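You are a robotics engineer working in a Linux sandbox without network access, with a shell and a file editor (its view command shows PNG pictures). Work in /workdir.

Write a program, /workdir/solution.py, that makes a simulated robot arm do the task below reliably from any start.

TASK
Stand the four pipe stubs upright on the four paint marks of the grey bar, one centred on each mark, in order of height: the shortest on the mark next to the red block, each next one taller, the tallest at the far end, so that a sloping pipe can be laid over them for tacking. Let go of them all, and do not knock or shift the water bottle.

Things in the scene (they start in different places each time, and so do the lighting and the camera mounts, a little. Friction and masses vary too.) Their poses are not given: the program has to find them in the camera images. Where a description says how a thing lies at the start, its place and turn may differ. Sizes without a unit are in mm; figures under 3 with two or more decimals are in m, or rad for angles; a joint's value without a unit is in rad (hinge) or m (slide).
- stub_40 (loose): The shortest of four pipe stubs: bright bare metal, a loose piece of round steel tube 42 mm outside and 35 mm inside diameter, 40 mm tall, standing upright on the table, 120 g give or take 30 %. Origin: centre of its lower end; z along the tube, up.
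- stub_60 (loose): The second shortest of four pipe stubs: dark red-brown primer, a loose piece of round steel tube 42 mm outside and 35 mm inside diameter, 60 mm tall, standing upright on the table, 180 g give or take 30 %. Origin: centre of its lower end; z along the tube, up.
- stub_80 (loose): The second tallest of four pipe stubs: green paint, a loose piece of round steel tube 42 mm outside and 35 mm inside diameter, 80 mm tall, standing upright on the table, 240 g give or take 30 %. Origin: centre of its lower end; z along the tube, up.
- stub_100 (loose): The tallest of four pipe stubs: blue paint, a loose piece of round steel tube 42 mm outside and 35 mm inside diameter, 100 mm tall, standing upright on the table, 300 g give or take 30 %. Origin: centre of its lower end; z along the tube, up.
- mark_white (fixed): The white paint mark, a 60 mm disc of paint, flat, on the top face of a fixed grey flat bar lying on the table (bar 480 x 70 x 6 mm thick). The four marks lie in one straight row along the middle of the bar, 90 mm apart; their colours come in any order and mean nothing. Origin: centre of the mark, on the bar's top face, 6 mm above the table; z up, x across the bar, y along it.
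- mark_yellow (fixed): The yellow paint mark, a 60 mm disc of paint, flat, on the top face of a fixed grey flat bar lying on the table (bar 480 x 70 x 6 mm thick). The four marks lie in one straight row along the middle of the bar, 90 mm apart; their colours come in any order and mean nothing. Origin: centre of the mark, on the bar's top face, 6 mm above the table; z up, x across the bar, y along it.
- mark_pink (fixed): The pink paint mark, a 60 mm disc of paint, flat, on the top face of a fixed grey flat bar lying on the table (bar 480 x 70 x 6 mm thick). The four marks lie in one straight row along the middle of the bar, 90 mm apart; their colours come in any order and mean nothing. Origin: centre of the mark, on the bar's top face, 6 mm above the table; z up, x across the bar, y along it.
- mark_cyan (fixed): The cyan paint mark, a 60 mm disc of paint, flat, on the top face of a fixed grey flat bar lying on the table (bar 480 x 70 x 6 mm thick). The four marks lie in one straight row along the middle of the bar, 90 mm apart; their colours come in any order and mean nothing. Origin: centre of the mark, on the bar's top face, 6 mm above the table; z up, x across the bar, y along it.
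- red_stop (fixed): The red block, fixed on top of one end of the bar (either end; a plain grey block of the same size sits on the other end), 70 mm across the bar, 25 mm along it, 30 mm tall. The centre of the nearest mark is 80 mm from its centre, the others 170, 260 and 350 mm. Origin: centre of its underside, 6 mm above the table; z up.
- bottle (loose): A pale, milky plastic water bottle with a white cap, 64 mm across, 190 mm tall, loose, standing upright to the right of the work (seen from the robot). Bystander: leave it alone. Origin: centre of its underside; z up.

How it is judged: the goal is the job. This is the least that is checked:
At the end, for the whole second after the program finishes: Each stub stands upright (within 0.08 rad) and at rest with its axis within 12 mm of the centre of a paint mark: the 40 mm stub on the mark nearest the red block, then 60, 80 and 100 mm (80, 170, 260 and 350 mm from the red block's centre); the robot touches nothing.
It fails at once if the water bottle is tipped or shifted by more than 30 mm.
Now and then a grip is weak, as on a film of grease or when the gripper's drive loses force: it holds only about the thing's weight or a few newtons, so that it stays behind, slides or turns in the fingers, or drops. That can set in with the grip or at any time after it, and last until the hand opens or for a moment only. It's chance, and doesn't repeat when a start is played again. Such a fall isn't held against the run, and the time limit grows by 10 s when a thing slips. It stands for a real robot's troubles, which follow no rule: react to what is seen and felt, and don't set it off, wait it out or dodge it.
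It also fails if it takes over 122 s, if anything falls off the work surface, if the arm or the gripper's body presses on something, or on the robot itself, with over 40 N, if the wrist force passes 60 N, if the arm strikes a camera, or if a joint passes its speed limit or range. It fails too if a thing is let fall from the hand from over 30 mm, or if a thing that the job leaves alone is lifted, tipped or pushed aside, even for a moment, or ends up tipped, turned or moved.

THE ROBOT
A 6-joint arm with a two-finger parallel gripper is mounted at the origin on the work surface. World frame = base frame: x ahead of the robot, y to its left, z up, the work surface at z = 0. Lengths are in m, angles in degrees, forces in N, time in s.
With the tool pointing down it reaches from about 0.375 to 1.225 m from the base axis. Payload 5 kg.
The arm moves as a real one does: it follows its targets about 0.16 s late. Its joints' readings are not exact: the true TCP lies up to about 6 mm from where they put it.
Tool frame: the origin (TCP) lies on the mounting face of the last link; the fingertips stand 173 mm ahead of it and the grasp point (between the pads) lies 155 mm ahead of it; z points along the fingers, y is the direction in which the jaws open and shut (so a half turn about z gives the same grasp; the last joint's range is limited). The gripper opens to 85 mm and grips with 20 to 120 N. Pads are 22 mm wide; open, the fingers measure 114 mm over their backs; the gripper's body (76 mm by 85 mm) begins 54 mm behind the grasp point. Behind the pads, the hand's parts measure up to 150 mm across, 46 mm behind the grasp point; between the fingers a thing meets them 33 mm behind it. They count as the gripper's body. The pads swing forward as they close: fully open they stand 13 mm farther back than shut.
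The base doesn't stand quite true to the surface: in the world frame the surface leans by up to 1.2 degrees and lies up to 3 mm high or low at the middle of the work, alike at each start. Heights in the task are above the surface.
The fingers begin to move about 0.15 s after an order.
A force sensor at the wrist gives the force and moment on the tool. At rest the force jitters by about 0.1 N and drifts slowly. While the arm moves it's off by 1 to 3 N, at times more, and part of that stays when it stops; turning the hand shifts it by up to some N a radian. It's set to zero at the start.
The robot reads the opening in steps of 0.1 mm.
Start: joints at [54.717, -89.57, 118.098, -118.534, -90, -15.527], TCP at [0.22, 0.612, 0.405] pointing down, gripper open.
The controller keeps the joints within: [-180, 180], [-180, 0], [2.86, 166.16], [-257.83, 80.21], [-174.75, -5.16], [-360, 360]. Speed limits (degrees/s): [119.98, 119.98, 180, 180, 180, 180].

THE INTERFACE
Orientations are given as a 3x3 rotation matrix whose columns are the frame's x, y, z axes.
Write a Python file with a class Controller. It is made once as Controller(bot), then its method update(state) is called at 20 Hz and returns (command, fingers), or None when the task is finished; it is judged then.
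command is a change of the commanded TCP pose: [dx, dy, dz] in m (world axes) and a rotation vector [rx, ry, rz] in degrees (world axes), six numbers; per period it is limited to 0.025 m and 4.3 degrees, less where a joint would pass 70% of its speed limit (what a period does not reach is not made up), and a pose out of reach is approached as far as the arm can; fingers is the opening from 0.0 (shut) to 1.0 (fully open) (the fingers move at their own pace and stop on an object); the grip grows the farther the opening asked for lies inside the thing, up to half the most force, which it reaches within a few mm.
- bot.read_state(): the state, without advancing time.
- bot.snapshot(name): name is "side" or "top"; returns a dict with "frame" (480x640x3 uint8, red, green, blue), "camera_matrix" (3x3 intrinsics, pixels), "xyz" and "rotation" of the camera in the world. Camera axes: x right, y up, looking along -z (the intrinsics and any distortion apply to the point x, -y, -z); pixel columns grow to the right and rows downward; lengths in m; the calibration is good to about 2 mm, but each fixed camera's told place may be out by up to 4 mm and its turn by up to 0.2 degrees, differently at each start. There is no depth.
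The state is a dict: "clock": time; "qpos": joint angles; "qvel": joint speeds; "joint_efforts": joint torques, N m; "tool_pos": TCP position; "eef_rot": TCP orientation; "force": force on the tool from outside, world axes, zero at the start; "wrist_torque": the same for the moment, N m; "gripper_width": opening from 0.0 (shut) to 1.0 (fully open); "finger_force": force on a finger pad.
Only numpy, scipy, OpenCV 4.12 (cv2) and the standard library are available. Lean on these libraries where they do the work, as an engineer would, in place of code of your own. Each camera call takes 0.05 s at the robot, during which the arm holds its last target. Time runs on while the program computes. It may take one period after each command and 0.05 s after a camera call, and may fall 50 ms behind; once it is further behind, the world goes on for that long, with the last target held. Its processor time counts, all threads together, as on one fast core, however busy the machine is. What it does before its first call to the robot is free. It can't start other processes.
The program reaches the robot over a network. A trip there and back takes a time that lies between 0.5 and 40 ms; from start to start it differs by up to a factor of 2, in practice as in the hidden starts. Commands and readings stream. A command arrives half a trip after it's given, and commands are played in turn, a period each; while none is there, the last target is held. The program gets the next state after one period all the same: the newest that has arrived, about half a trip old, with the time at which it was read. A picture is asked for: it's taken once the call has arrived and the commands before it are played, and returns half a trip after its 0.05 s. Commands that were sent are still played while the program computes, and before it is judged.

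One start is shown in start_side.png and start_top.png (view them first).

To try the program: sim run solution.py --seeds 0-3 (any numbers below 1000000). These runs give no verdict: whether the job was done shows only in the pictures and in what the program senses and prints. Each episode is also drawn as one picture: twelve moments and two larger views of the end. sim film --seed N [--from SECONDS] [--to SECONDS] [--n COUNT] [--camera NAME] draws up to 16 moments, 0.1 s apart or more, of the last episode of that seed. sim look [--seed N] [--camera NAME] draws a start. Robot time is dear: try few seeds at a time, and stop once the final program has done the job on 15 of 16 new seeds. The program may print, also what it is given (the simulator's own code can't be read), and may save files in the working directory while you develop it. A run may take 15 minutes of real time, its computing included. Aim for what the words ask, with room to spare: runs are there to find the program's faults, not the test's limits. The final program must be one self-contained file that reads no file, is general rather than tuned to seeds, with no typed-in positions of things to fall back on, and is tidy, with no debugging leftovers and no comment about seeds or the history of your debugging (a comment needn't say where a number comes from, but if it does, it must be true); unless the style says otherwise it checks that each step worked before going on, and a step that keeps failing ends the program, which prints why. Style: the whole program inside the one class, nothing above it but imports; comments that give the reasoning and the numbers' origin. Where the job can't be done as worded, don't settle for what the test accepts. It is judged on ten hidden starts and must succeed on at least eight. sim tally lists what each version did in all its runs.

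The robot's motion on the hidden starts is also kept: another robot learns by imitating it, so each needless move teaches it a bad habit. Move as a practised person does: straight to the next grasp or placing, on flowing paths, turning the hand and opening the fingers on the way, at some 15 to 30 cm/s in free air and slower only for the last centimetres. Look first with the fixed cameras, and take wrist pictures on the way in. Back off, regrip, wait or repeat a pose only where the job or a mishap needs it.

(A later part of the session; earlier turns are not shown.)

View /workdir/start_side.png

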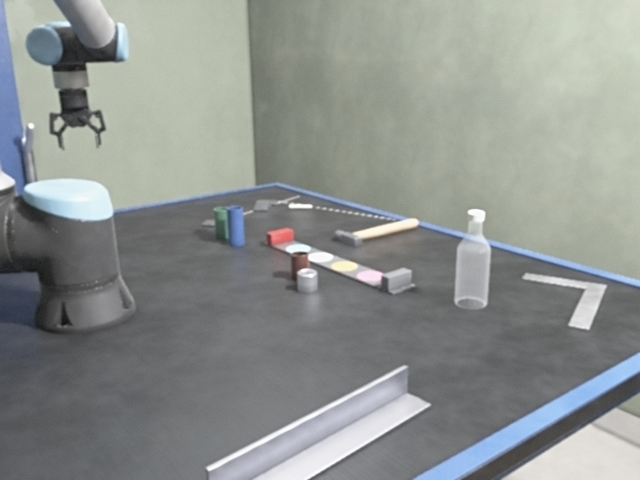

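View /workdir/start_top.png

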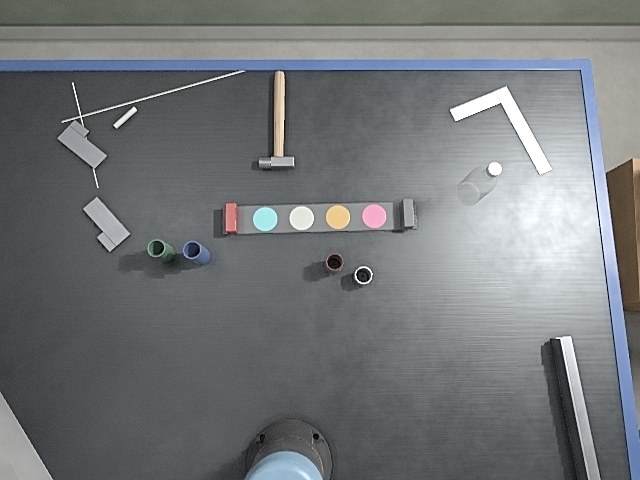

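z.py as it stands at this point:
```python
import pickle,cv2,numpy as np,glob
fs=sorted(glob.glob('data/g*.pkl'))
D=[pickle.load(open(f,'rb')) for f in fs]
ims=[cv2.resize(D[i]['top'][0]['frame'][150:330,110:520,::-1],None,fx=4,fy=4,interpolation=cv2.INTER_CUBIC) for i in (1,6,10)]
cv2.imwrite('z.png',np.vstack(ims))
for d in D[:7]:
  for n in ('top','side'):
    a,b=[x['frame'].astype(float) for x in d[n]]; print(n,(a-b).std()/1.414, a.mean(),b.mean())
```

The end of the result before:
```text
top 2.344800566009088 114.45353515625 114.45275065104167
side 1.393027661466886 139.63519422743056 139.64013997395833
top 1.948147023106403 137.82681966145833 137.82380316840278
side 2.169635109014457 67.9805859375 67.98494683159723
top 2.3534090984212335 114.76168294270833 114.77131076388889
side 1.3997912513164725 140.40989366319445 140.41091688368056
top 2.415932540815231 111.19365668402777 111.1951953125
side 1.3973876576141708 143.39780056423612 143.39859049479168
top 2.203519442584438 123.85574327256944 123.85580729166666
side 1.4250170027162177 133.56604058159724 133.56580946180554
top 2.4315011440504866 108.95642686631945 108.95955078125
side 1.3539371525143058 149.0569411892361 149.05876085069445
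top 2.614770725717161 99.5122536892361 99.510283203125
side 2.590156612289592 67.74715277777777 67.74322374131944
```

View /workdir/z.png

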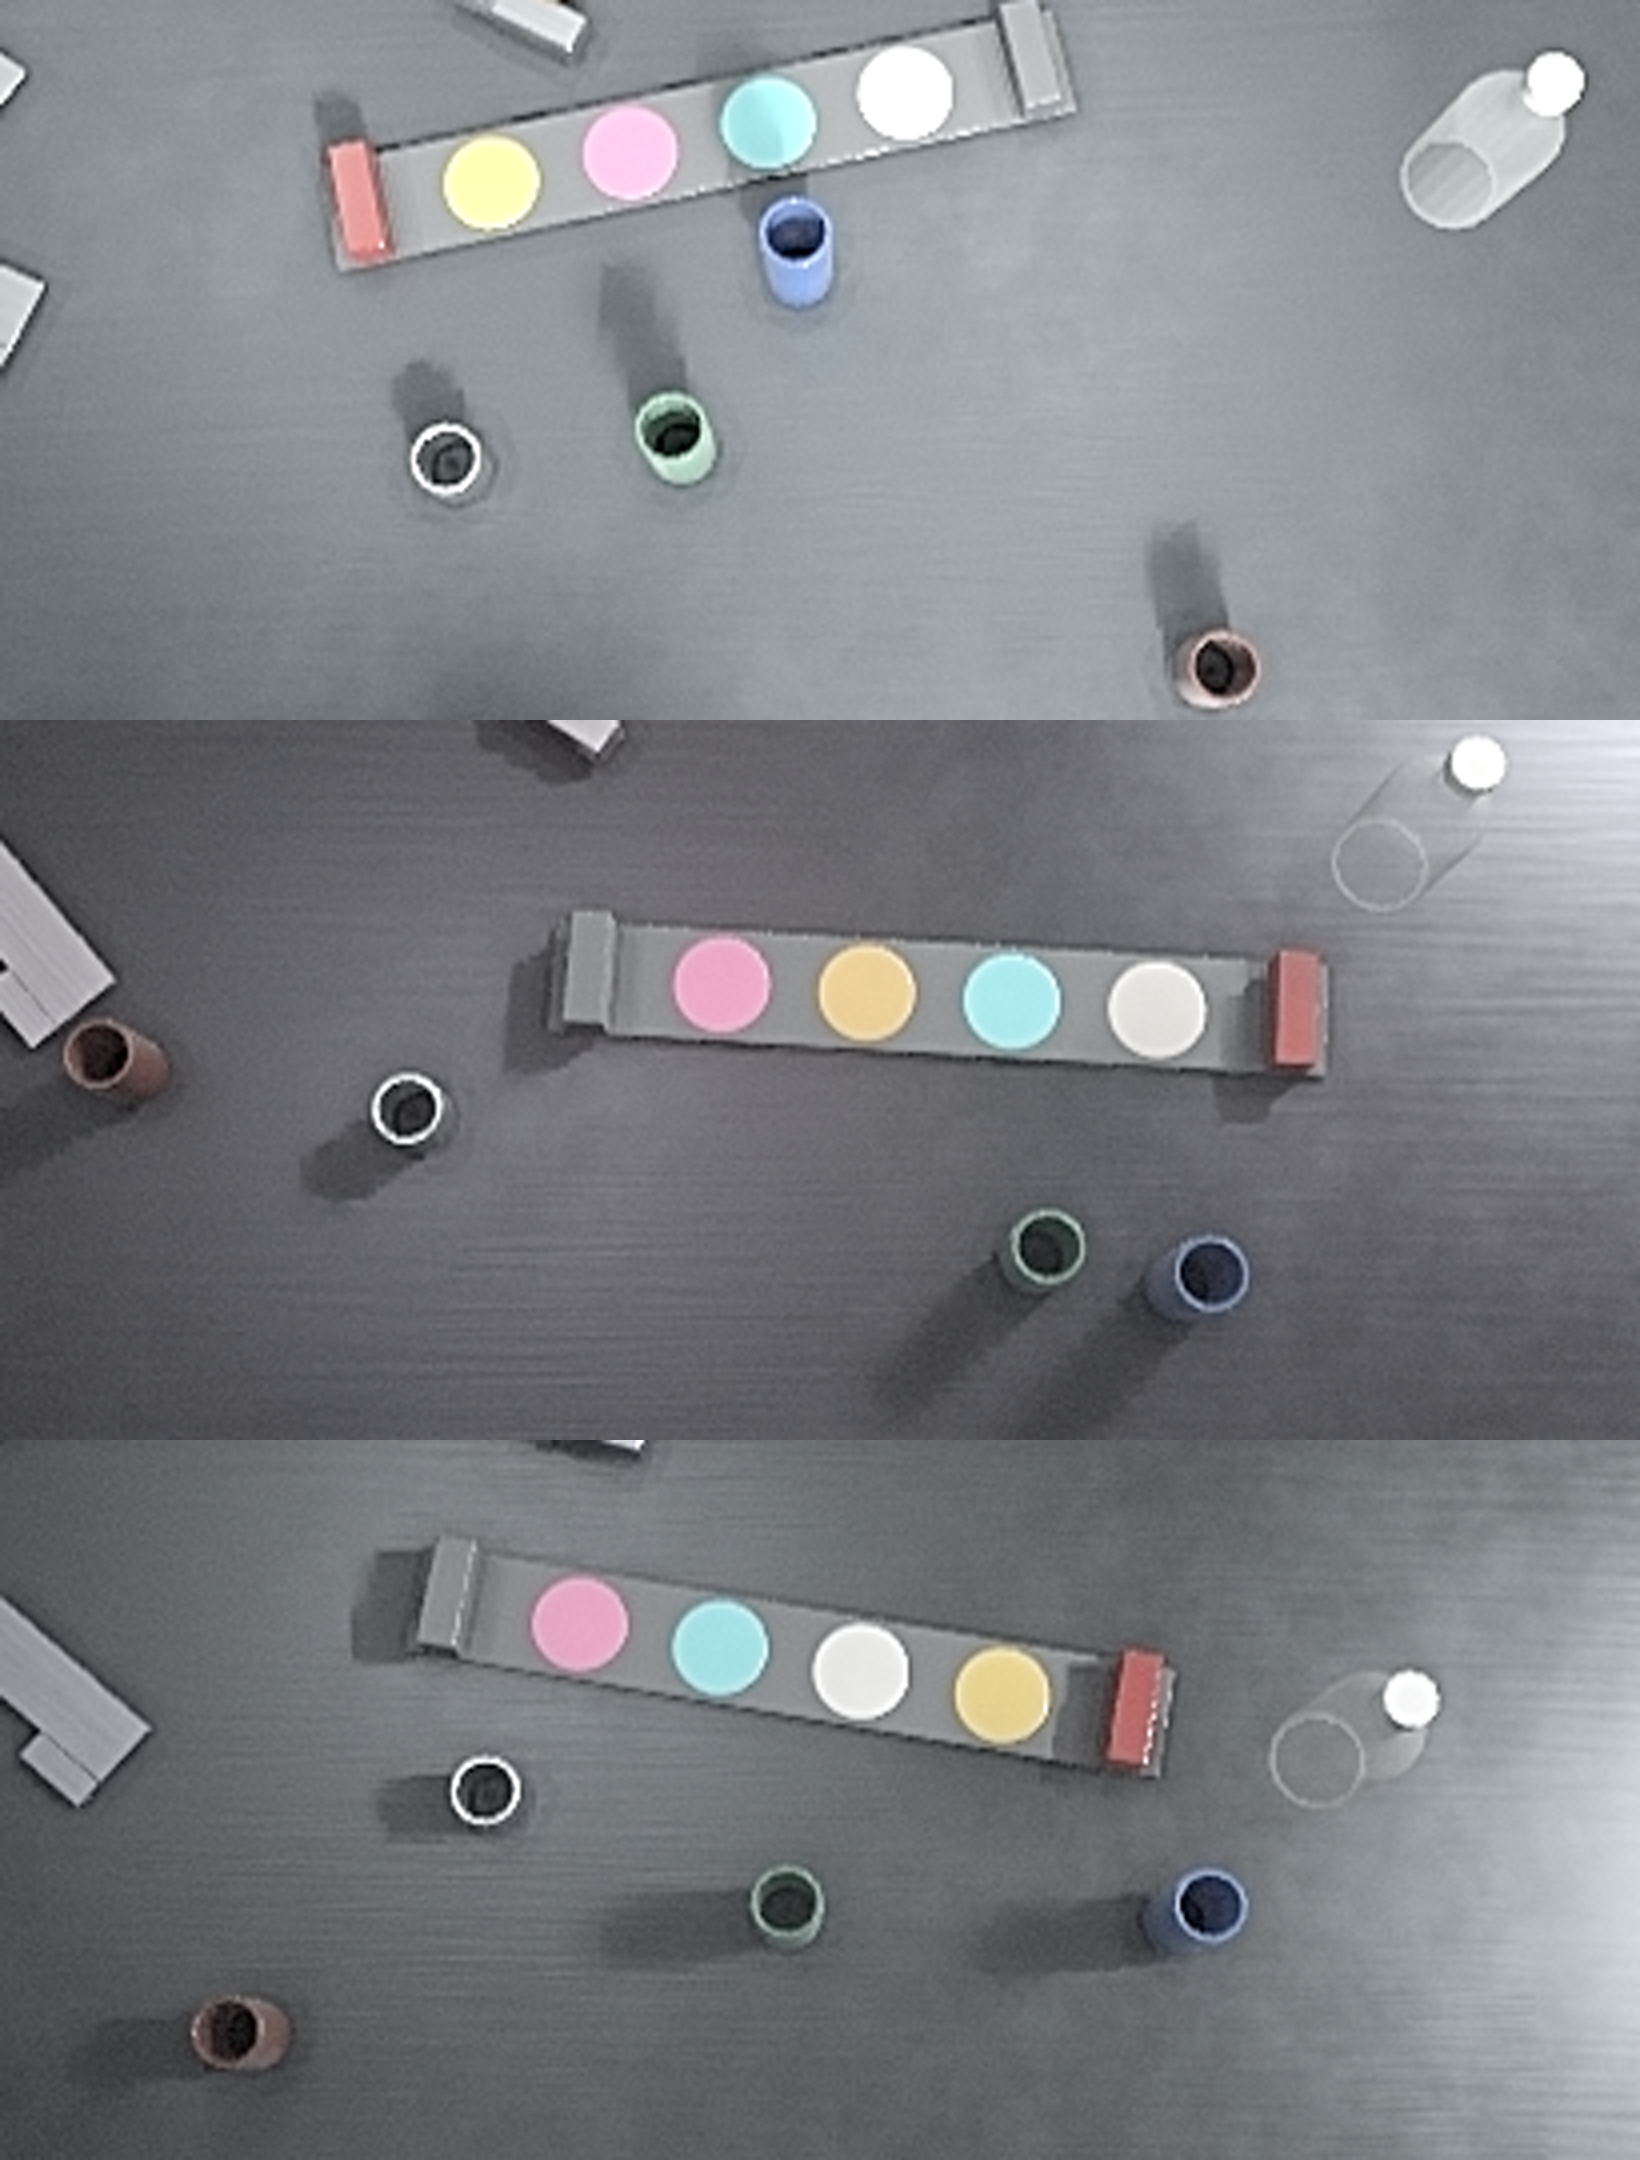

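```bash
cd /workdir; cat > proto.py <<'E'
import pickle,cv2,numpy as np,glob,time
from scipy import ndimage,optimize
fs=sorted(glob.glob('data/g*.pkl'))
D=[pickle.load(open(f,'rb')) for f in fs]
def P(s):
    R=np.diag([1,-1,-1])@s['rotation'].T
    return s['camera_matrix']@np.c_[R,-R@s['xyz']]
def ortho(s,z,x0,y0,nx,ny,px):
    M=np.array([[0,px,x0],[px,0,y0],[0,0,z],[0,0,1.]])
    return cv2.warpPerspective(s['frame'],P(s)@M,(ny,nx),flags=cv2.INTER_CUBIC|cv2.WARP_INVERSE_MAP,borderMode=cv2.BORDER_REPLICATE).astype(np.float32)
def radial(L,r1,r2,px,cap):
    n=16;m=int(max(r1,r2)/px)+2;Lp=np.pad(L,m,mode='edge');o=0
    sh=lambda r,a:Lp[m+round(r*np.cos(a)/px):,m+round(r*np.sin(a)/px):][:L.shape[0],:L.shape[1]]
    for a in np.arange(n)*2*np.pi/n: o=o+np.clip((sh(r1,a)-sh(r2,a))/cap,-1,1)
    return o/n
px=.002
for i,d in enumerate(D):
    s=d['top'][0];t=time.time()
    im=ortho(s,.07,.25,-.7,375,700,px);L=np.log(im.max(2)+10)
    sc=radial(L,.0195,.013,px,.4)
    pk=np.argwhere((sc==cv2.dilate(sc,np.ones((15,15))))&(sc>.5))
    print(i,round(time.time()-t,3))
    for p in sorted(pk,key=lambda p:-sc[tuple(p)])[:7]:
        yy,xx=np.ogrid[:375,:700];r=np.hypot(yy-p[0],xx-p[1])*px
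        c=im[(r>.016)&(r<.022)].mean(0);bg=np.median(im[(r>.04)&(r<.06)],0)
        lc=np.log(c/bg)
        print('   ',(p*px+[.25,-.7]).round(3),sc[tuple(p)].round(2),c.round(),(lc-lc.mean()).round(2),lc.mean().round(2))
    im=ortho(s,.006,.25,-.7,375,700,px);L=np.log(im.max(2)+10)
    sc=radial(L,.026,.034,px,.2)
    pk=np.argwhere((sc==cv2.dilate(sc,np.ones((15,15))))&(sc>.5))
    print('  marks',[(tuple(map(float,(p*px+[.25,-.7]).round(3))),round(float(sc[tuple(p)]),2)) for p in sorted(pk,key=lambda p:-sc[tuple(p)])[:8]])
E
python3 proto.py
```

```text
0 0.068
    [ 0.426 -0.404] 1.0 [123. 133. 159.] [-0.09 -0.03  0.12] -0.07
    [ 0.426 -0.402] 1.0 [120. 132. 159.] [-0.1  -0.03  0.13] -0.07
    [0.43  0.248] 1.0 [107. 124. 116.] [-0.05  0.07 -0.02] 0.07
    [0.432 0.246] 1.0 [106. 123. 115.] [-0.05  0.07 -0.02] 0.06
    [0.432 0.248] 1.0 [112. 129. 121.] [-0.04  0.07 -0.02] 0.11
    [0.434 0.248] 1.0 [105. 121. 113.] [-0.04  0.07 -0.02] 0.04
    [ 0.506 -0.076] 1.0 [113. 102. 101.] [ 0.1  -0.03 -0.07] 0.07
  marks [((0.592, -0.1), 1.0), ((0.592, -0.098), 1.0), ((0.594, -0.102), 1.0), ((0.594, -0.1), 1.0), ((0.594, -0.098), 1.0), ((0.594, -0.096), 1.0), ((0.596, -0.102), 1.0), ((0.596, -0.1), 1.0)]
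1 0.04
    [ 0.312 -0.266] 1.0 [171. 158. 157.] [ 0.1  -0.03 -0.07] 0.01
    [ 0.312 -0.264] 1.0 [166. 152. 151.] [ 0.1  -0.03 -0.07] -0.03
    [0.452 0.176] 1.0 [205. 208. 208.] [ 0.03 -0.   -0.03] 0.33
    [0.462 0.042] 1.0 [176. 202. 189.] [-0.02  0.06 -0.04] 0.2
    [ 0.576 -0.034] 0.92 [149. 170. 211.] [-0.12 -0.03  0.15] 0.09
    [0.28 0.69] 0.58 [111. 126. 135.] [-0.04  0.01  0.03] 0.15
    [0.918 0.22 ] 0.56 [146. 156. 172.] [-0.03 -0.01  0.05] 0.19
  marks [((0.64, 0.16), 1.0), ((0.64, 0.162), 1.0), ((0.64, 0.164), 1.0), ((0.642, 0.16), 1.0), ((0.642, 0.162), 1.0), ((0.642, 0.164), 1.0), ((0.644, 0.16), 1.0), ((0.656, 0.072), 1.0)]
2 0.038
    [0.358 0.28 ] 1.0 [ 98. 110. 141.] [-0.11 -0.03  0.14] 0.32
    [0.36 0.28] 1.0 [ 98. 111. 141.] [-0.11 -0.03  0.13] 0.32
    [ 0.506 -0.286] 1.0 [178. 180. 183.] [ 0.03  0.01 -0.04] 0.61
    [0.51  0.022] 1.0 [107. 122. 116.] [-0.03  0.07 -0.04] 0.2
    [0.51  0.024] 1.0 [113. 128. 122.] [-0.03  0.07 -0.04] 0.25
    [0.51  0.026] 1.0 [104. 119. 113.] [-0.03  0.07 -0.04] 0.17
    [0.512 0.024] 1.0 [111. 126. 120.] [-0.03  0.07 -0.04] 0.24
  marks [((0.622, -0.048), 1.0), ((0.622, -0.046), 1.0), ((0.624, -0.05), 1.0), ((0.624, -0.048), 1.0), ((0.624, -0.046), 1.0), ((0.624, -0.044), 1.0), ((0.626, -0.05), 1.0), ((0.626, -0.048), 1.0)]
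3 0.034
    [0.39  0.362] 1.0 [154. 156. 157.] [ 0.02 -0.   -0.02] 0.7
    [0.392 0.362] 1.0 [160. 162. 163.] [ 0.02  0.01 -0.03] 0.74
    [0.416 0.068] 1.0 [133. 151. 143.] [-0.04  0.06 -0.02] 0.32
    [0.418 0.068] 1.0 [129. 146. 139.] [-0.03  0.06 -0.03] 0.3
    [ 0.48  -0.044] 1.0 [105. 117. 144.] [-0.11 -0.03  0.14] 0.08
    [ 0.482 -0.046] 1.0 [109. 121. 147.] [-0.1  -0.03  0.13] 0.11
    [ 0.482 -0.044] 1.0 [110. 121. 147.] [-0.1  -0.03  0.13] 0.12
  marks [((0.622, 0.148), 1.0), ((0.622, 0.15), 1.0), ((0.622, 0.152), 1.0), ((0.622, 0.154), 1.0), ((0.624, 0.058), 1.0), ((0.624, 0.06), 1.0), ((0.624, 0.062), 1.0), ((0.624, 0.064), 1.0)]
4 0.038
    [0.43  0.094] 1.0 [189. 190. 191.] [ 0.03 -0.01 -0.02] 0.53
    [ 0.452 -0.244] 1.0 [128. 117. 115.] [ 0.09 -0.03 -0.06] -0.01
    [ 0.454 -0.246] 1.0 [125. 116. 115.] [ 0.08 -0.03 -0.05] -0.03
    [ 0.454 -0.244] 1.0 [133. 123. 121.] [ 0.09 -0.04 -0.05] 0.03
    [ 0.454 -0.242] 1.0 [126. 114. 112.] [ 0.1  -0.04 -0.06] -0.03
    [ 0.456 -0.244] 1.0 [124. 115. 114.] [ 0.09 -0.03 -0.05] -0.03
    [ 0.476 -0.094] 1.0 [123. 137. 164.] [-0.1  -0.03  0.14] 0.19
  marks [((0.63, -0.136), 1.0), ((0.63, -0.134), 1.0), ((0.63, -0.132), 1.0), ((0.632, -0.136), 1.0), ((0.632, -0.134), 1.0), ((0.632, -0.132), 1.0), ((0.632, -0.13), 1.0), ((0.634, -0.136), 1.0)]
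5 0.037
    [ 0.442 -0.074] 1.0 [175. 178. 180.] [ 0.01  0.01 -0.02] 0.64
    [ 0.444 -0.074] 1.0 [179. 182. 184.] [ 0.02  0.01 -0.03] 0.66
    [0.47  0.026] 1.0 [139. 126. 126.] [ 0.1  -0.03 -0.07] 0.34
    [ 0.538 -0.328] 1.0 [142. 164. 155.] [-0.04  0.07 -0.03] 0.59
    [ 0.538 -0.326] 1.0 [142. 166. 155.] [-0.04  0.07 -0.03] 0.6
    [0.516 0.204] 0.92 [111. 127. 165.] [-0.14 -0.04  0.18] 0.44
    [ 0.252 -0.592] 0.65 [126. 128. 133.] [ 0.01 -0.01 -0.  ] -0.01
  marks [((0.64, -0.16), 1.0), ((0.64, -0.158), 1.0), ((0.64, -0.156), 1.0), ((0.642, -0.162), 1.0), ((0.642, -0.16), 1.0), ((0.642, -0.158), 1.0), ((0.642, -0.156), 1.0), ((0.644, -0.16), 1.0)]
6 0.035
    [ 0.398 -0.284] 1.0 [103. 110. 129.] [-0.07 -0.02  0.09] 0.19
    [ 0.398 -0.282] 1.0 [102. 110. 129.] [-0.08 -0.02  0.09] 0.18
    [ 0.4   -0.284] 1.0 [ 99. 106. 124.] [-0.08 -0.01  0.09] 0.14
    [ 0.412 -0.192] 1.0 [113. 125. 121.] [-0.03  0.06 -0.03] 0.25
    [ 0.412 -0.19 ] 1.0 [118. 131. 126.] [-0.04  0.06 -0.02] 0.29
    [ 0.414 -0.192] 1.0 [110. 122. 118.] [-0.04  0.06 -0.02] 0.21
    [ 0.414 -0.19 ] 1.0 [115. 127. 123.] [-0.04  0.06 -0.02] 0.25
  marks [((0.564, -0.266), 1.0), ((0.566, -0.268), 1.0), ((0.566, -0.266), 1.0), ((0.566, -0.264), 1.0), ((0.568, -0.268), 1.0), ((0.568, -0.266), 1.0), ((0.568, -0.264), 1.0), ((0.57, -0.268), 1.0)]
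7 0.036
    [0.352 0.248] 1.0 [183. 186. 186.] [ 0.03  0.   -0.03] 0.68
    [ 0.43  -0.064] 1.0 [119. 135. 128.] [-0.02  0.05 -0.03] 0.4
    [ 0.432 -0.064] 1.0 [125. 140. 133.] [-0.02  0.05 -0.03] 0.44
    [ 0.432 -0.062] 1.0 [114. 129. 122.] [-0.02  0.05 -0.03] 0.35
    [ 0.434 -0.064] 1.0 [110. 124. 118.] [-0.02  0.05 -0.02] 0.32
    [0.484 0.066] 1.0 [123. 113. 112.] [ 0.09 -0.03 -0.06] 0.08
    [ 0.508 -0.186] 1.0 [100. 110. 130.] [-0.08 -0.03  0.12] 0.2
  marks [((0.596, 0.284), 1.0), ((0.596, 0.286), 1.0), ((0.596, 0.288), 1.0), ((0.598, 0.282), 1.0), ((0.598, 0.284), 1.0), ((0.598, 0.286), 1.0), ((0.598, 0.288), 1.0), ((0.6, 0.284), 1.0)]
8 0.04
    [ 0.456 -0.1  ] 1.0 [109. 120. 149.] [-0.1  -0.02  0.13] 0.25
    [ 0.458 -0.102] 1.0 [108. 119. 145.] [-0.09 -0.02  0.12] 0.23
    [ 0.458 -0.1  ] 1.0 [113. 125. 152.] [-0.1  -0.02  0.12] 0.28
    [ 0.51  -0.404] 1.0 [125. 139. 135.] [-0.03  0.05 -0.02] -0.1
    [ 0.512 -0.406] 1.0 [135. 148. 145.] [-0.02  0.05 -0.02] -0.03
    [ 0.512 -0.404] 1.0 [139. 153. 150.] [-0.02  0.05 -0.03] 0.01
    [ 0.512 -0.402] 1.0 [124. 139. 135.] [-0.03  0.06 -0.03] -0.09
  marks [((0.64, -0.118), 1.0), ((0.64, -0.116), 1.0), ((0.642, -0.122), 1.0), ((0.642, -0.12), 1.0), ((0.642, -0.118), 1.0), ((0.642, -0.116), 1.0), ((0.644, -0.12), 1.0), ((0.644, -0.118), 1.0)]
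9 0.038
    [ 0.494 -0.292] 1.0 [119. 131. 159.] [-0.1  -0.02  0.12] 0.36
    [ 0.494 -0.29 ] 1.0 [113. 125. 154.] [-0.11 -0.02  0.13] 0.32
    [0.5   0.096] 1.0 [173. 173. 174.] [ 0.02  0.01 -0.03] 0.53
    [0.502 0.096] 1.0 [181. 181. 182.] [ 0.02  0.01 -0.03] 0.57
    [ 0.432 -0.056] 0.99 [129. 118. 117.] [ 0.09 -0.02 -0.07] 0.26
    [0.362 0.316] 0.9 [125. 145. 136.] [-0.05  0.08 -0.03] 0.49
    [ 0.262 -0.592] 0.68 [172. 174. 177.] [ 0.01  0.01 -0.01] -0.12
  marks [((0.658, 0.124), 1.0), ((0.658, 0.126), 1.0), ((0.658, 0.128), 1.0), ((0.658, 0.13), 1.0), ((0.66, 0.124), 1.0), ((0.66, 0.126), 1.0), ((0.66, 0.128), 1.0), ((0.66, 0.13), 1.0)]
10 0.04
    [0.338 0.274] 1.0 [101.  88.  86.] [ 0.13 -0.05 -0.08] 0.09
    [0.34  0.274] 1.0 [104.  90.  89.] [ 0.13 -0.05 -0.08] 0.12
    [ 0.42  -0.044] 1.0 [114. 127. 123.] [-0.03  0.04 -0.01] 0.15
    [ 0.422 -0.046] 1.0 [111. 124. 119.] [-0.03  0.04 -0.01] 0.12
    [ 0.422 -0.044] 1.0 [119. 133. 128.] [-0.03  0.04 -0.02] 0.19
    [ 0.424 -0.29 ] 1.0 [104. 115. 140.] [-0.1  -0.03  0.13] 0.05
    [ 0.424 -0.044] 1.0 [114. 126. 122.] [-0.02  0.04 -0.02] 0.14
  marks [((0.562, -0.176), 1.0), ((0.562, -0.174), 1.0), ((0.562, -0.172), 1.0), ((0.562, -0.17), 1.0), ((0.564, -0.176), 1.0), ((0.564, -0.174), 1.0), ((0.564, -0.172), 1.0), ((0.564, -0.17), 1.0)]
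11 0.033
    [ 0.354 -0.302] 1.0 [133. 147. 142.] [-0.03  0.05 -0.02] 0.04
    [ 0.354 -0.3  ] 1.0 [127. 141. 136.] [-0.04  0.06 -0.02] -0.0
    [ 0.356 -0.304] 1.0 [123. 135. 131.] [-0.03  0.05 -0.02] -0.04
    [ 0.356 -0.302] 1.0 [139. 152. 147.] [-0.03  0.05 -0.02] 0.08
    [ 0.356 -0.3  ] 1.0 [132. 147. 142.] [-0.04  0.06 -0.02] 0.04
    [ 0.358 -0.302] 1.0 [127. 139. 135.] [-0.03  0.05 -0.02] -0.01
    [ 0.358 -0.3  ] 1.0 [121. 135. 130.] [-0.04  0.06 -0.02] -0.04
  marks [((0.586, -0.148), 1.0), ((0.586, -0.146), 1.0), ((0.586, -0.144), 1.0), ((0.588, -0.148), 1.0), ((0.588, -0.146), 1.0), ((0.588, -0.144), 1.0), ((0.588, -0.142), 1.0), ((0.59, -0.148), 1.0)]
```

```bash
cd /workdir; mkdir -p log; cat > probe.py <<'E'
import numpy as np, pickle, os
from scipy.spatial.transform import Rotation as Rot
class Controller:
    def __init__(s, bot):
        s.bot=bot; s.st=bot.read_state(); s.p=s.st['tool_pos'].copy(); s.R=s.st['eef_rot'].copy(); s.f=1.; s.log=[]; s.sn=[]; s.job=s.work()
    def update(s, st):
        s.st=st; s.log.append((st,s.p.copy(),s.f))
        r=next(s.job,None)
        if r is None: pickle.dump((s.log,s.sn),open('/workdir/log/p%02d.pkl'%len(os.listdir('/workdir/log')),'wb'))
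        return r
    def step(s,p):
        d=p-s.p; s.p=np.array(p,float); return np.r_[d,0,0,0],s.f
    def go(s,p,v=.25):
        a=s.p.copy(); p=np.array(p,float); n=int(np.linalg.norm(p-a)/v*1.5*20)+3
        for i in range(1,n+1):
            u=i/n; yield s.step(a+(p-a)*u*u*(3-2*u))
    def wait(s,n):
        for _ in range(n): yield s.step(s.p)
    def snap(s): s.sn.append((s.st,s.bot.snapshot('top'),s.bot.snapshot('side')))
    def work(s):
        s.snap(); s.f=0.
        for x,y in [(.33,.36),(.39,0),(.30,-.32),(.75,-.22),(.77,.25)]:
            yield from s.go([x,y,.173+.14]); yield from s.go([x,y,.173+.02]); yield from s.wait(8)
            f0=s.st['force'][2]
            while s.st['force'][2]-f0<3 and s.p[2]>.15: yield s.step(s.p-[0,0,.0005])
            z=s.st['tool_pos'][2]; yield from s.wait(6)
            print(x,y,'touch',round((z-.173)*1e3,2),'rest',round((s.st['tool_pos'][2]-.173)*1e3,2),'cmd',round((s.p[2]-.173)*1e3,2),(s.st['force']).round(1),round(f0,2))
            s.snap()
            yield from s.go([x,y,.173+.14])
E
sim run probe.py --seeds 0; sim run probe.py --seeds 4; ls pics log
```

```text
seed 0: stopped at 5.38 s: the force at the wrist passed 60 N (5.38 s)
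  peaks (forces smoothed over 0.04 s; joint_speed as a share of its limit): {'wrist_N': 63.77, 'joint_speed': 0.2}
seed 0 drawn, picture: /workdir/pics/film_13_0.png
1 run
seed 4: stopped at 5.40 s: the force at the wrist passed 60 N (5.4 s)
  peaks (forces smoothed over 0.04 s; joint_speed as a share of its limit): {'wrist_N': 63.78, 'joint_speed': 0.2}
seed 4 drawn, picture: /workdir/pics/film_14_4.png
1 run
log:

pics:
film_13_0.png
film_14_4.png
look_1.png
```

```bash
cd /workdir; python3 - <<'E'
s=open('probe.py').read()
s=s.replace("[x,y,.173+.02]","[x,y,.173+.012]").replace("s.p[2]>.15: yield s.step(s.p-[0,0,.0005])","s.p[2]>.15: yield s.step(s.p-[0,0,.0002])")
s=s.replace("z=s.st['tool_pos'][2]; yield from s.wait(6)","""z=s.st['tool_pos'][2]; yield s.step(np.r_[s.p[:2],z+.0005]); yield from s.wait(8)
            print([(round((a['tool_pos'][2]-.173)*1e3,2).item(),round((p[2]-.173)*1e3,1).item(),round(a['force'][2],1).item()) for a,p,f in s.log[-14:]])""")
open('probe.py','w').write(s)
E
sim run probe.py --seeds 0
```

```text
seed 0: ran (41.71 s)
  peaks (forces smoothed over 0.04 s; joint_speed as a share of its limit): {'wrist_N': 49.33, 'joint_speed': 0.31}
  printed:
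    [(2.35, 1.6, -0.1), (2.15, 1.4, -0.1), (1.95, 1.2, 0.0), (1.75, 1.0, -0.1), (1.55, 0.8, 3.5), (1.45, 2.1, 18.4), (1.41, 2.1, 27.2), (1.54, 2.1, 6.5), (1.68, 2.1, -0.3), (1.85, 2.1, -0.2), (1.94, 2.1, -0.2), (2.0, 2.1, -0.2), (2.03, 2.1, -0.1), (2.04, 2.1, -0.3)]
    0.33 0.36 touch 1.55 rest 2.04 cmd 2.05 [-0.   0.1 -0.3] -0.21
    [(-0.05, -0.8, 0.1), (-0.25, -1.0, 0.3), (-0.45, -1.2, -0.1), (-0.65, -1.4, 1.3), (-0.78, -1.6, 19.1), (-0.87, -0.3, 39.0), (-0.91, -0.3, 51.3), (-0.79, -0.3, 23.2), (-0.64, -0.3, 0.9), (-0.5, -0.3, -0.1), (-0.38, -0.3, -0.1), (-0.33, -0.3, -0.0), (-0.3, -0.3, -0.0), (-0.29, -0.3, 0.1)]
    0.39 0 touch -0.78 rest -0.29 cmd -0.28 [-0.2  0.1  0.1] -0.29
    [(-4.45, -5.2, -0.1), (-4.65, -5.4, -0.1), (-4.85, -5.6, -0.3), (-5.05, -5.8, -0.2), (-5.21, -6.0, 11.4), (-5.31, -4.7, 28.1), (-5.36, -4.7, 38.8), (-5.22, -4.7, 14.8), (-5.07, -4.7, 0.4), (-4.93, -4.7, -0.1), (-4.81, -4.7, -0.0), (-4.77, -4.7, -0.0), (-4.74, -4.7, -0.1), (-4.72, -4.7, 0.0)]
    0.3 -0.32 touch -5.21 rest -4.72 cmd -4.71 [0.1 0.1 0. ] 0.18
    [(5.15, 4.4, 0.3), (4.95, 4.2, -0.1), (4.75, 4.0, 0.2), (4.55, 3.8, 0.3), (4.38, 3.6, 3.9), (4.31, 4.9, 9.3), (4.29, 4.9, 11.5), (4.41, 4.9, 2.5), (4.53, 4.9, 0.0), (4.67, 4.9, 0.1), (4.77, 4.9, 0.3), (4.82, 4.9, 0.3), (4.85, 4.9, 0.4), (4.86, 4.9, 0.2)]
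    0.75 -0.22 touch 4.38 rest 4.86 cmd 4.88 [0.1 0.4 0.2] 0.14
    [(9.75, 9.0, -0.1), (9.55, 8.8, -0.0), (9.35, 8.6, -0.1), (9.15, 8.4, 0.1), (9.0, 8.2, 3.8), (8.94, 9.5, 9.3), (8.92, 9.5, 11.1), (9.05, 9.5, 2.5), (9.16, 9.5, 0.2), (9.29, 9.5, 0.3), (9.39, 9.5, -0.0), (9.45, 9.5, -0.0), (9.48, 9.5, 0.1), (9.49, 9.5, 0.1)]
    0.77 0.25 touch 9.0 rest 9.49 cmd 9.5 [-0.1  0.5  0.1] 0.51
seed 0 drawn, picture: /workdir/pics/film_15_0.png
1 run
```

```bash
cd /workdir; sed -i 's/s.p-\[0,0,.0002\]/s.p-[0,0,.00015]/; s/\[x,y,.173+.012\]/[x,y,.173-.0079+.0187*x+.0095*y+.006]/; /print(\[(round/d; s/(.33,.36),(.39,0),(.30,-.32),(.75,-.22),(.77,.25)/(.33,.36),(.30,-.32),(.77,.25)/' probe.py;  sed -i 's/(.30,-.32),(.77,.25)/(.30,-.32),(.75,-.22),(.77,.25)/' probe.py; sim run probe.py --seeds 4; sim run probe.py --seeds 7;  cat > z.py <<'E'
import pickle,cv2,numpy as np
l,sn=pickle.load(open('log/p00.pkl','rb'))
cv2.imwrite('z.png',np.vstack([np.hstack([s[k]['frame'][:,:,::-1] for s in sn[i:i+3]]) for k in (1,2) for i in (0,3)]))
print([round(a['gripper_width']*85,1) for a,p,f in l[:30]])
print([round(a['clock'],3) for a,p,f in l[:10]])
E
python3 z.py
```

View /workdir/z.png

```text
seed 4: ran (33.69 s)
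  peaks (forces smoothed over 0.04 s; joint_speed as a share of its limit): {'wrist_N': 25.82, 'joint_speed': 0.4}
  printed:
    0.33 0.36 touch 1.55 rest 2.03 cmd 2.05 [0.3 0.3 0.1] 0.16
    0.3 -0.32 touch -5.17 rest -4.69 cmd -4.67 [ 0.4  0.2 -0.1] 0.27
    0.75 -0.22 touch 4.37 rest 4.86 cmd 4.87 [0.2 0.3 0.3] 0.26
    0.77 0.25 touch 8.98 rest 9.46 cmd 9.48 [ 0.   0.3 -0.4] 0.17
seed 4 drawn, picture: /workdir/pics/film_16_4.png
1 run
seed 7: ran (33.67 s)
  peaks (forces smoothed over 0.04 s; joint_speed as a share of its limit): {'wrist_N': 25.99, 'joint_speed': 0.4}
  printed:
    0.33 0.36 touch 1.55 rest 2.04 cmd 2.05 [-0.   0.1  0.2] -0.01
    0.3 -0.32 touch -5.17 rest -4.69 cmd -4.67 [-0.1 -0.4 -0. ] 0.0
    0.75 -0.22 touch 4.37 rest 4.86 cmd 4.87 [-0.1  0.   0.1] 0.29
    0.77 0.25 touch 8.98 rest 9.46 cmd 9.48 [-0.2  0.1 -0. ] 0.01
seed 7 drawn, picture: /workdir/pics/film_17_7.png
1 run
[84.9, 84.9, 84.9, 84.9, 83.6, 77.3, 70.6, 63.6, 56.3, 48.8, 41.2, 33.3, 25.5, 17.4, 9.7, 2.1, 0.0, 0.0, 0.0, 0.0, 0.0, 0.0, 0.0, 0.0, 0.0, 0.0, 0.0, 0.0, 0.0, 0.0]
[0.0, 0.208, 0.258, 0.308, 0.358, 0.408, 0.458, 0.508, 0.558, 0.608]
```

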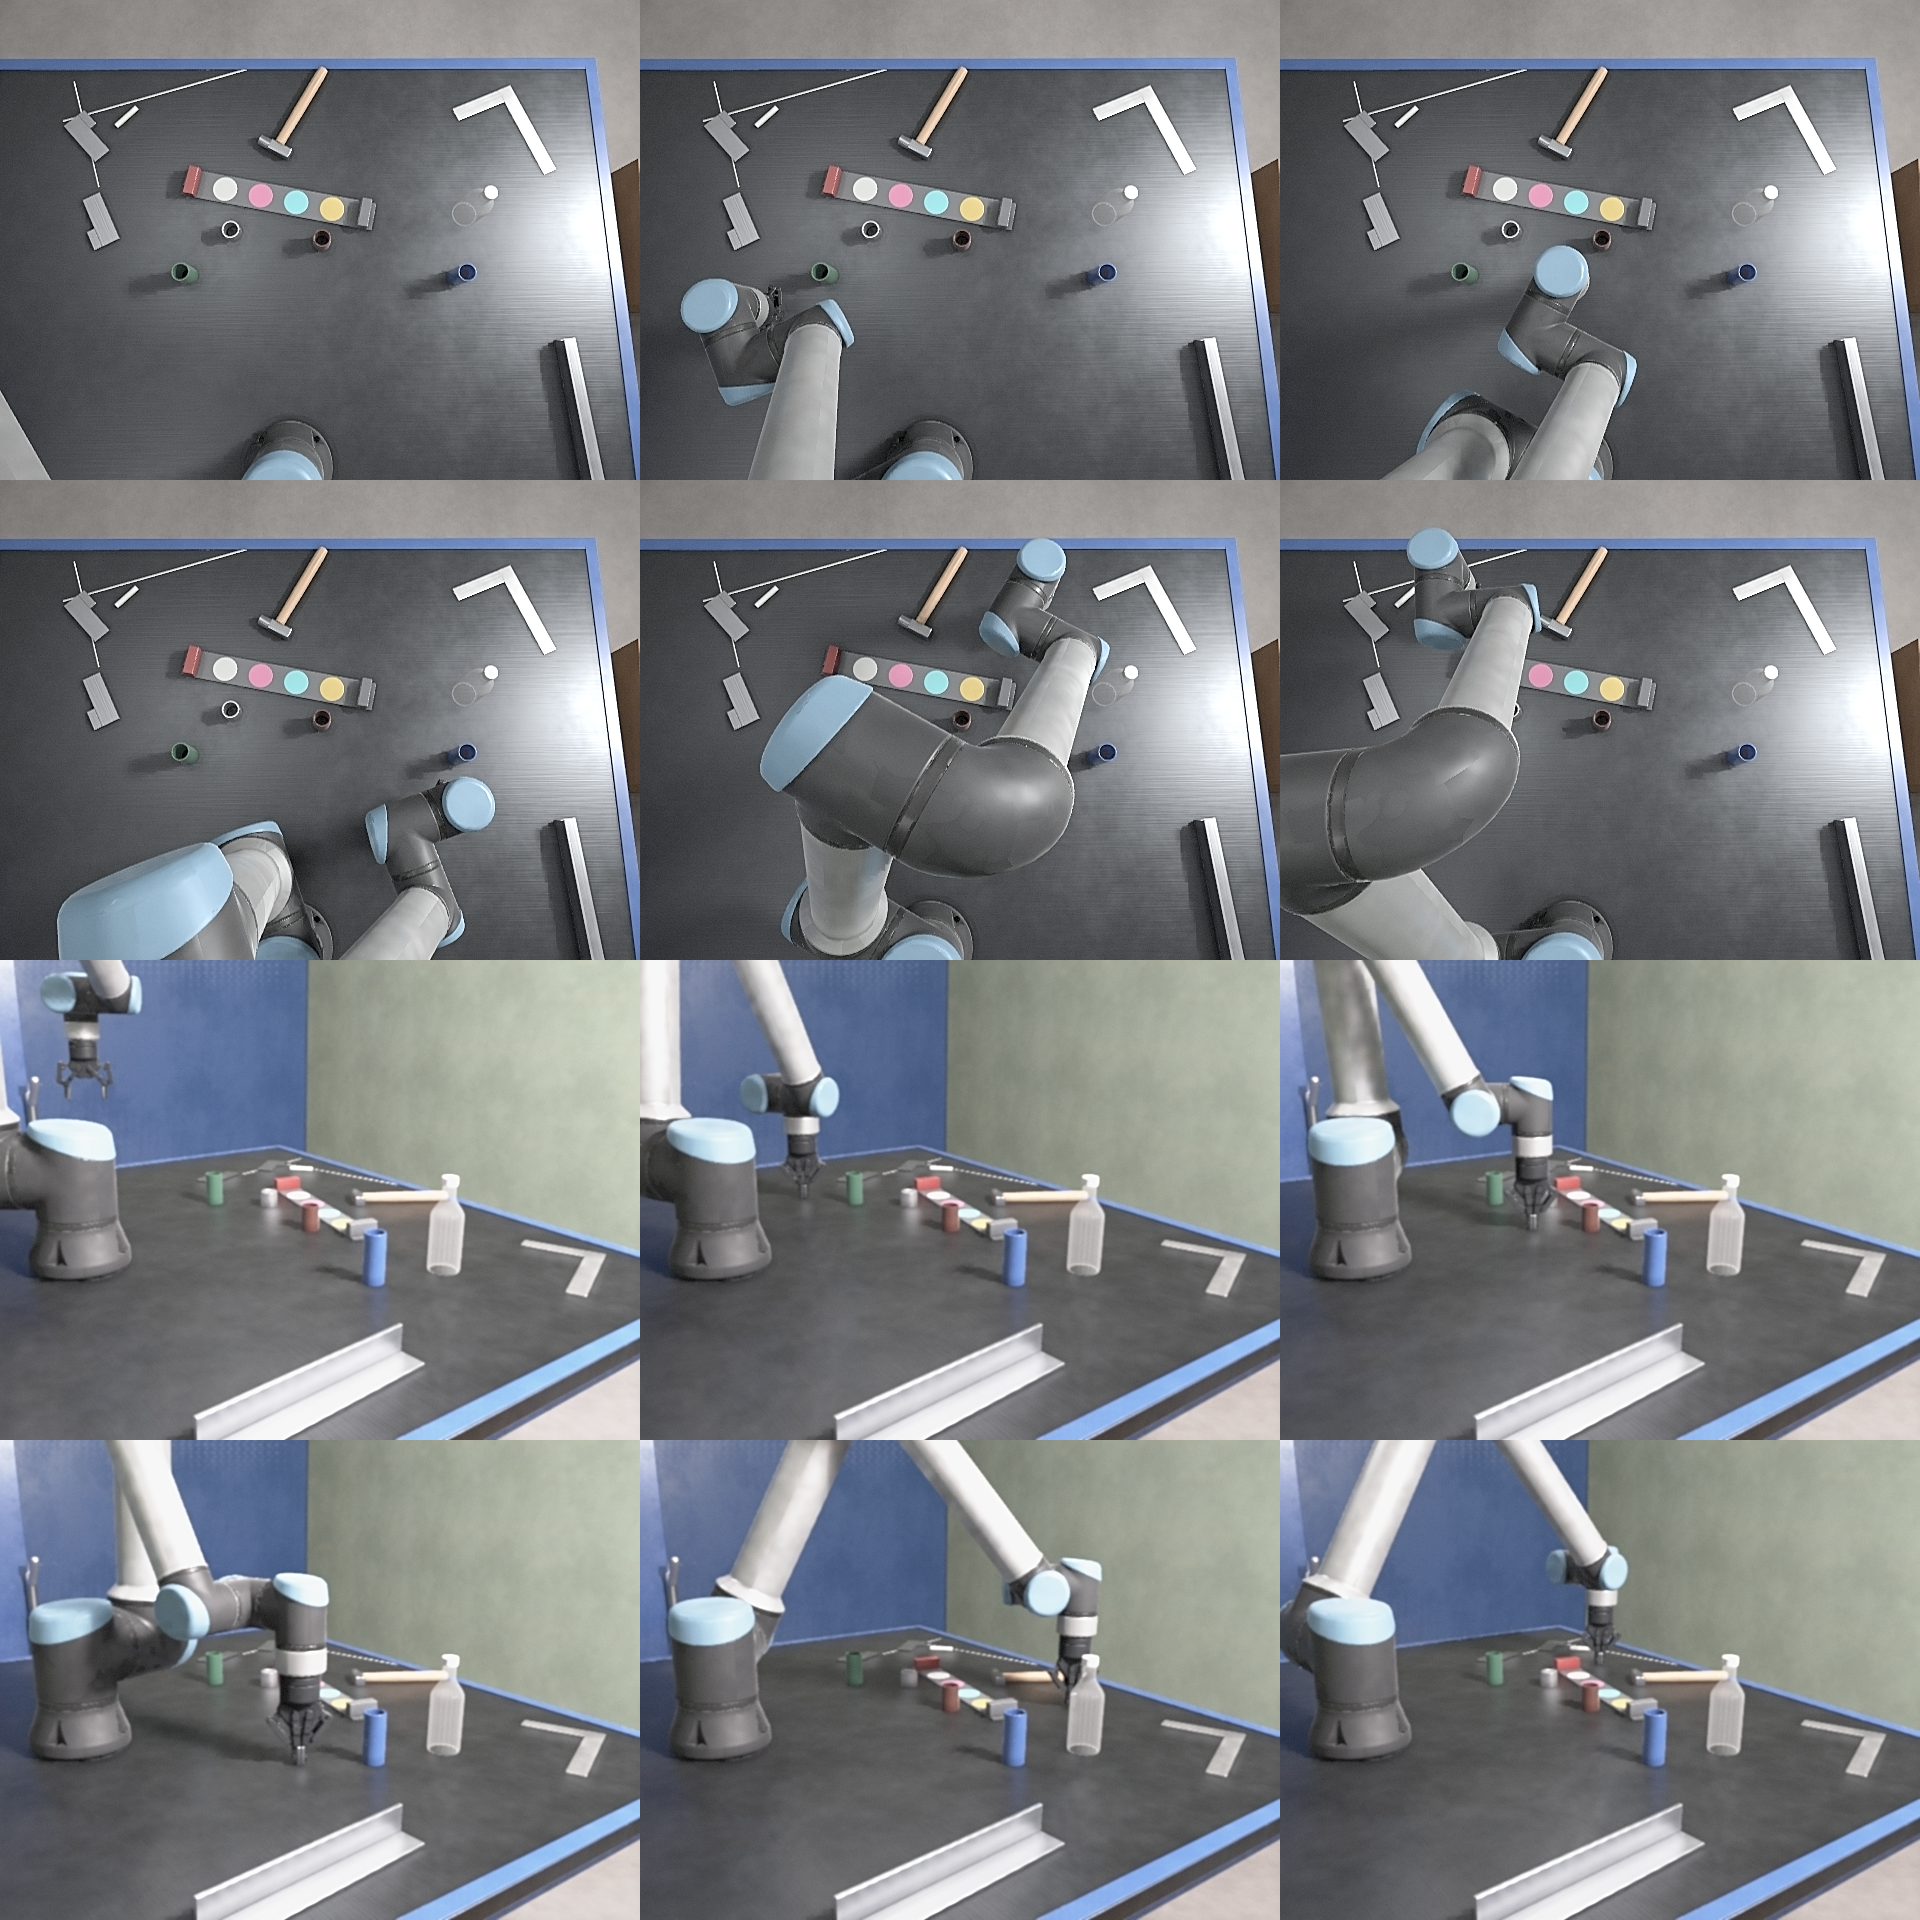

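```bash
cd /workdir; cat > vis.py <<'E'
import pickle,cv2,numpy as np,glob,time
from scipy import optimize
from scipy.spatial.transform import Rotation as Rot
T=np.array([(.33,.36,1.62),(.39,0,-.64),(.3,-.32,-5.1),(.75,-.22,4.46),(.77,.25,9.08)])
c=np.linalg.lstsq(np.c_[np.ones(5),T[:,:2]],T[:,2],rcond=None)[0]
if __name__=='__main__': print(c,np.c_[np.ones(5),T[:,:2]]@c-T[:,2])
c=c/1e3
LE=Rot.from_rotvec([c[2],-c[1],0]).as_matrix();O=np.array([0,0,c[0]])
def mk(s):
    R=np.diag([1,-1,-1])@s['rotation'].T@LE; e=LE.T@(s['xyz']-O)
    f=s['frame'].astype(np.float32)
    return dict(rgb=f,L=np.log(f.max(2)+10),Y=cv2.cvtColor(f,cv2.COLOR_RGB2GRAY),P=s['camera_matrix']@np.c_[R,-R@e],eye=e)
def proj(v,p):
    q=p@v['P'][:,:3].T+v['P'][:,3]; return q[...,:2]/q[...,2:]
def samp(v,k,p):
    return cv2.remap(v[k],proj(v,p).astype(np.float32),None,cv2.INTER_CUBIC,borderMode=cv2.BORDER_REPLICATE)
def ring(n):
    a=np.arange(n)*2*np.pi/n; return np.c_[np.cos(a),np.sin(a),0*a]
def fit(v,c,r,sign):
    c=np.array(c,float);u=ring(36)
    for span in(.006,.003):
        rr=r+np.arange(-span,span+1e-6,.00025)
        pr=samp(v,'Y',c+u[:,None]*(rr+.001)[None,:,None])-samp(v,'Y',c+u[:,None]*(rr-.001)[None,:,None])
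        e=rr[(sign*pr).argmax(1)]
        A=np.c_[u[:,:2],np.ones(36)]
        x=optimize.least_squares(lambda x:A@x-e,[0,0,r],jac=lambda x:A,loss='cauchy',f_scale=.0007).x
        c[:2]+=x[:2]
    return c,x[2],np.mean(abs(A@x-e)<.0012)
def radial(v,z,r1,r2,cap,px=.002):
    g=np.stack(np.meshgrid(np.arange(.2,1,px),np.arange(-.7,.7,px),[z],indexing='ij'),-1)[:,:,0]
    L=samp(v,'L',g);o=0
    for u in ring(16):
        sh=lambda r:np.roll(L,-np.round(u[:2]*r/px).astype(int),(0,1))
        o=o+np.tanh((sh(r1)-sh(r2))/cap)/16
    pk=(o==cv2.dilate(o,np.ones((15,15))))&(o>.4)
    i=np.argsort(-o[pk]);return g[pk][i],o[pk][i]
if __name__=='__main__':
  for f in sorted(glob.glob('data/g*.pkl')):
    d=pickle.load(open(f,'rb'));v=mk(d['top'][0]);w=mk(d['side'][0])
    p,s=radial(v,.006,.026,.034,.2)
    F=[fit(v,q,.03,-1) for q in p[:4]];M=np.array(sorted([f[0] for f in F],key=lambda a:a[1]))
    print(f,s[:6].round(2),'gaps',(np.linalg.norm(np.diff(M,axis=0),axis=1)*1e3).round(2),'r',np.round([f[1]*1e3 for f in F],1))
    S=[fit(w,m,.03,-1) for m in M]
    print('    side',[((a[0]-m)[:2]*1e3).round(1).tolist()+[round(float(a[2]),2)] for a,m in zip(S,M)])
    p,s=radial(v,.07,.0195,.013,.4)
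    print('    stubs',s[:6].round(2),[(round(float(f[1]*1e3),1),round(float(f[2]),2)) for f in[fit(v,q,.0175,1) for q in p[:6]]])
    p,s=radial(v,.19,.012,.020,.2)
    print('    cap',s[:4].round(2),p[0].round(3),[(round(float(f[1]*1e3),1),round(float(f[2]),2)) for f in[fit(v,q,.016,-1) for q in p[:3]]])
E
python3 vis.py
```

```text
[-8.05339363 19.31294752  9.02973548] [-0.04941618  0.1186559  -0.04902473 -0.0152248  -0.00499018]
data/g00.pkl [0.99 0.99 0.99 0.98 0.63 0.59] gaps [90.19 89.79 90.46] r [30.4 30.2 30.2 30. ]
    side [[-3.4, -1.6, 0.61], [-3.0, -0.6, 0.69], [1.7, 1.9, 0.61], [-2.1, 1.4, 0.67]]
    stubs [0.99 0.99 0.98 0.98 0.64 0.6 ] [(16.3, 1.0), (16.8, 1.0), (17.3, 1.0), (17.6, 1.0), (17.4, 0.56), (16.3, 0.47)]
    cap [0.97 0.81 0.77 0.76] [ 0.58  -0.426  0.19 ] [(14.7, 1.0), (14.6, 0.56), (16.3, 0.42)]
data/g01.pkl [0.96 0.95 0.92 0.91 0.61 0.59] gaps [89.53 90.13 89.88] r [30.2 30.4 30.8 30.3]
    side [[0.5, -9.7, 0.61], [-1.2, -5.7, 0.44], [4.0, -7.7, 0.39], [1.4, -8.8, 0.78]]
    stubs [0.98 0.97 0.95 0.86 0.62 0.53] [(16.8, 0.92), (16.3, 1.0), (17.1, 0.97), (17.4, 1.0), (16.3, 0.58), (16.3, 0.58)]
    cap [0.92 0.77 0.72 0.72] [ 0.612 -0.446  0.19 ] [(15.4, 0.83), (17.0, 0.75), (15.5, 0.47)]
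data/g02.pkl [0.99 0.99 0.98 0.98 0.58 0.55] gaps [90.19 90.61 89.97] r [30.4 30.1 30.  30. ]
    side [[-1.3, 4.2, 0.64], [-1.1, 7.5, 0.44], [-7.8, 1.4, 0.5], [-1.8, 7.5, 0.44]]
    stubs [1.   0.99 0.95 0.95 0.64 0.62] [(16.4, 1.0), (17.3, 1.0), (17.8, 1.0), (16.7, 0.81), (16.1, 0.42), (18.3, 0.53)]
    cap [0.98 0.86 0.83 0.77] [ 0.546 -0.414  0.19 ] [(14.9, 0.94), (17.4, 0.69), (17.1, 0.5)]
data/g03.pkl [0.99 0.99 0.98 0.97 0.65 0.62] gaps [90.12 89.91 90.57] r [30.2 30.2 30.  29.8]
    side [[-5.5, -3.4, 0.67], [-4.9, -4.1, 0.61], [-4.5, -3.0, 0.69], [-2.1, 1.3, 0.5]]
    stubs [1.   0.98 0.98 0.98 0.62 0.6 ] [(16.8, 1.0), (16.5, 1.0), (17.2, 1.0), (17.6, 1.0), (16.7, 0.47), (17.4, 0.53)]
    cap [1.   0.84 0.83 0.78] [ 0.642 -0.472  0.19 ] [(15.0, 0.97), (14.9, 0.53), (14.1, 0.67)]
data/g04.pkl [0.99 0.98 0.97 0.97 0.62 0.6 ] gaps [89.81 89.75 89.81] r [30.1 30.3 29.8 29.7]
    side [[0.5, 1.2, 0.83], [-0.3, 1.1, 0.86], [-0.0, 1.4, 0.81], [1.6, -0.3, 0.47]]
    stubs [0.99 0.98 0.98 0.96 0.73 0.66] [(16.7, 1.0), (17.3, 1.0), (16.2, 1.0), (17.1, 0.97), (15.4, 0.56), (14.9, 0.56)]
    cap [0.98 0.81 0.78 0.74] [ 0.598 -0.43   0.19 ] [(15.1, 0.94), (15.8, 0.56), (15.0, 0.53)]
data/g05.pkl [0.99 0.99 0.98 0.97 0.68 0.64] gaps [89.88 89.67 90.1 ] r [30.  30.4 30.4 29.8]
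    side [[-1.9, 6.4, 0.61], [-2.6, -0.5, 0.61], [2.7, 5.9, 0.67], [2.8, 5.6, 0.72]]
    stubs [1.   0.98 0.94 0.87 0.68 0.66] [(16.3, 1.0), (17.0, 0.97), (16.6, 0.78), (17.5, 1.0), (16.7, 0.39), (15.8, 0.42)]
    cap [0.98 0.91 0.83 0.79] [ 0.594 -0.444  0.19 ] [(15.1, 0.83), (15.5, 0.72), (14.8, 0.58)]
data/g06.pkl [0.99 0.98 0.98 0.98 0.65 0.62] gaps [90.1  90.09 89.94] r [30.3 30.  30.  29.9]
    side [[5.4, 6.7, 0.61], [5.9, 7.0, 0.67], [6.0, 6.2, 0.56], [6.2, 4.9, 0.47]]
    stubs [0.99 0.99 0.98 0.98 0.61 0.59] [(16.4, 0.97), (17.3, 1.0), (16.9, 0.94), (17.7, 1.0), (17.9, 0.42), (16.4, 0.61)]
    cap [0.83 0.8  0.8  0.74] [ 0.664 -0.408  0.19 ] [(14.6, 1.0), (14.0, 0.56), (15.8, 0.47)]
data/g07.pkl [0.99 0.99 0.98 0.97 0.63 0.56] gaps [90.11 89.85 90.37] r [30.1 30.2 30.  29.8]
    side [[-5.8, -5.3, 0.56], [-2.4, -4.7, 0.61], [3.5, -4.2, 0.64], [-3.5, -6.4, 0.81]]
    stubs [1.   1.   0.99 0.98 0.69 0.68] [(16.3, 1.0), (17.2, 1.0), (17.5, 1.0), (16.9, 0.83), (18.5, 0.53), (18.1, 0.5)]
    cap [0.97 0.8  0.77 0.75] [ 0.602 -0.45   0.19 ] [(14.8, 1.0), (15.4, 0.53), (13.8, 0.67)]
data/g08.pkl [0.99 0.98 0.98 0.98 0.69 0.61] gaps [90.19 89.85 90.12] r [30.2 30.3 30.  30. ]
    side [[-0.9, 1.5, 0.75], [-2.4, 3.6, 0.81], [-2.4, 5.0, 0.75], [-0.1, 4.9, 0.67]]
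    stubs [1.   1.   0.98 0.97 0.66 0.61] [(17.2, 1.0), (16.3, 1.0), (17.5, 1.0), (16.7, 0.81), (17.3, 0.47), (17.6, 0.58)]
    cap [0.99 0.8  0.79 0.72] [ 0.632 -0.392  0.19 ] [(14.9, 1.0), (14.4, 0.56), (13.4, 0.69)]
data/g09.pkl [0.99 0.99 0.98 0.98 0.68 0.59] gaps [90.14 89.86 90.01] r [30.4 30.1 29.9 29.9]
    side [[-6.6, 3.0, 0.75], [-3.9, 9.8, 0.61], [-5.3, 6.4, 0.64], [-7.8, 3.3, 0.69]]
    stubs [1.   0.97 0.95 0.88 0.63 0.58] [(16.3, 1.0), (17.6, 1.0), (17.0, 0.83), (17.2, 1.0), (14.7, 0.72), (15.1, 0.58)]
    cap [0.99 0.82 0.81 0.76] [ 0.624 -0.466  0.19 ] [(15.0, 0.94), (15.0, 0.42), (13.9, 0.58)]
data/g10.pkl [0.99 0.99 0.99 0.98 0.66 0.6 ] gaps [90.07 89.76 89.78] r [30.3 30.  30.  29.8]
    side [[4.3, 4.8, 0.42], [-4.8, 2.0, 0.56], [1.7, 8.9, 0.64], [1.3, 8.6, 0.67]]
    stubs [0.99 0.98 0.97 0.95 0.6  0.6 ] [(16.4, 1.0), (17.6, 1.0), (17.3, 0.97), (17.0, 0.86), (15.6, 0.47), (17.4, 0.44)]
    cap [0.98 0.84 0.8  0.79] [ 0.528 -0.372  0.19 ] [(14.8, 1.0), (15.2, 0.53), (15.8, 0.56)]
data/g11.pkl [0.99 0.99 0.98 0.98 0.63 0.6 ] gaps [89.65 90.37 89.79] r [30.4 30.3 29.9 29.7]
    side [[4.2, 1.3, 0.42], [7.6, 5.8, 0.61], [7.2, 4.9, 0.72], [8.6, 5.9, 0.67]]
    stubs [1.   1.   0.94 0.9  0.6  0.6 ] [(16.4, 1.0), (17.2, 1.0), (16.4, 0.89), (17.6, 1.0), (15.6, 0.56), (15.9, 0.42)]
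    cap [0.98 0.87 0.81 0.79] [ 0.588 -0.42   0.19 ] [(15.1, 0.92), (17.8, 0.69), (15.1, 0.64)]
```

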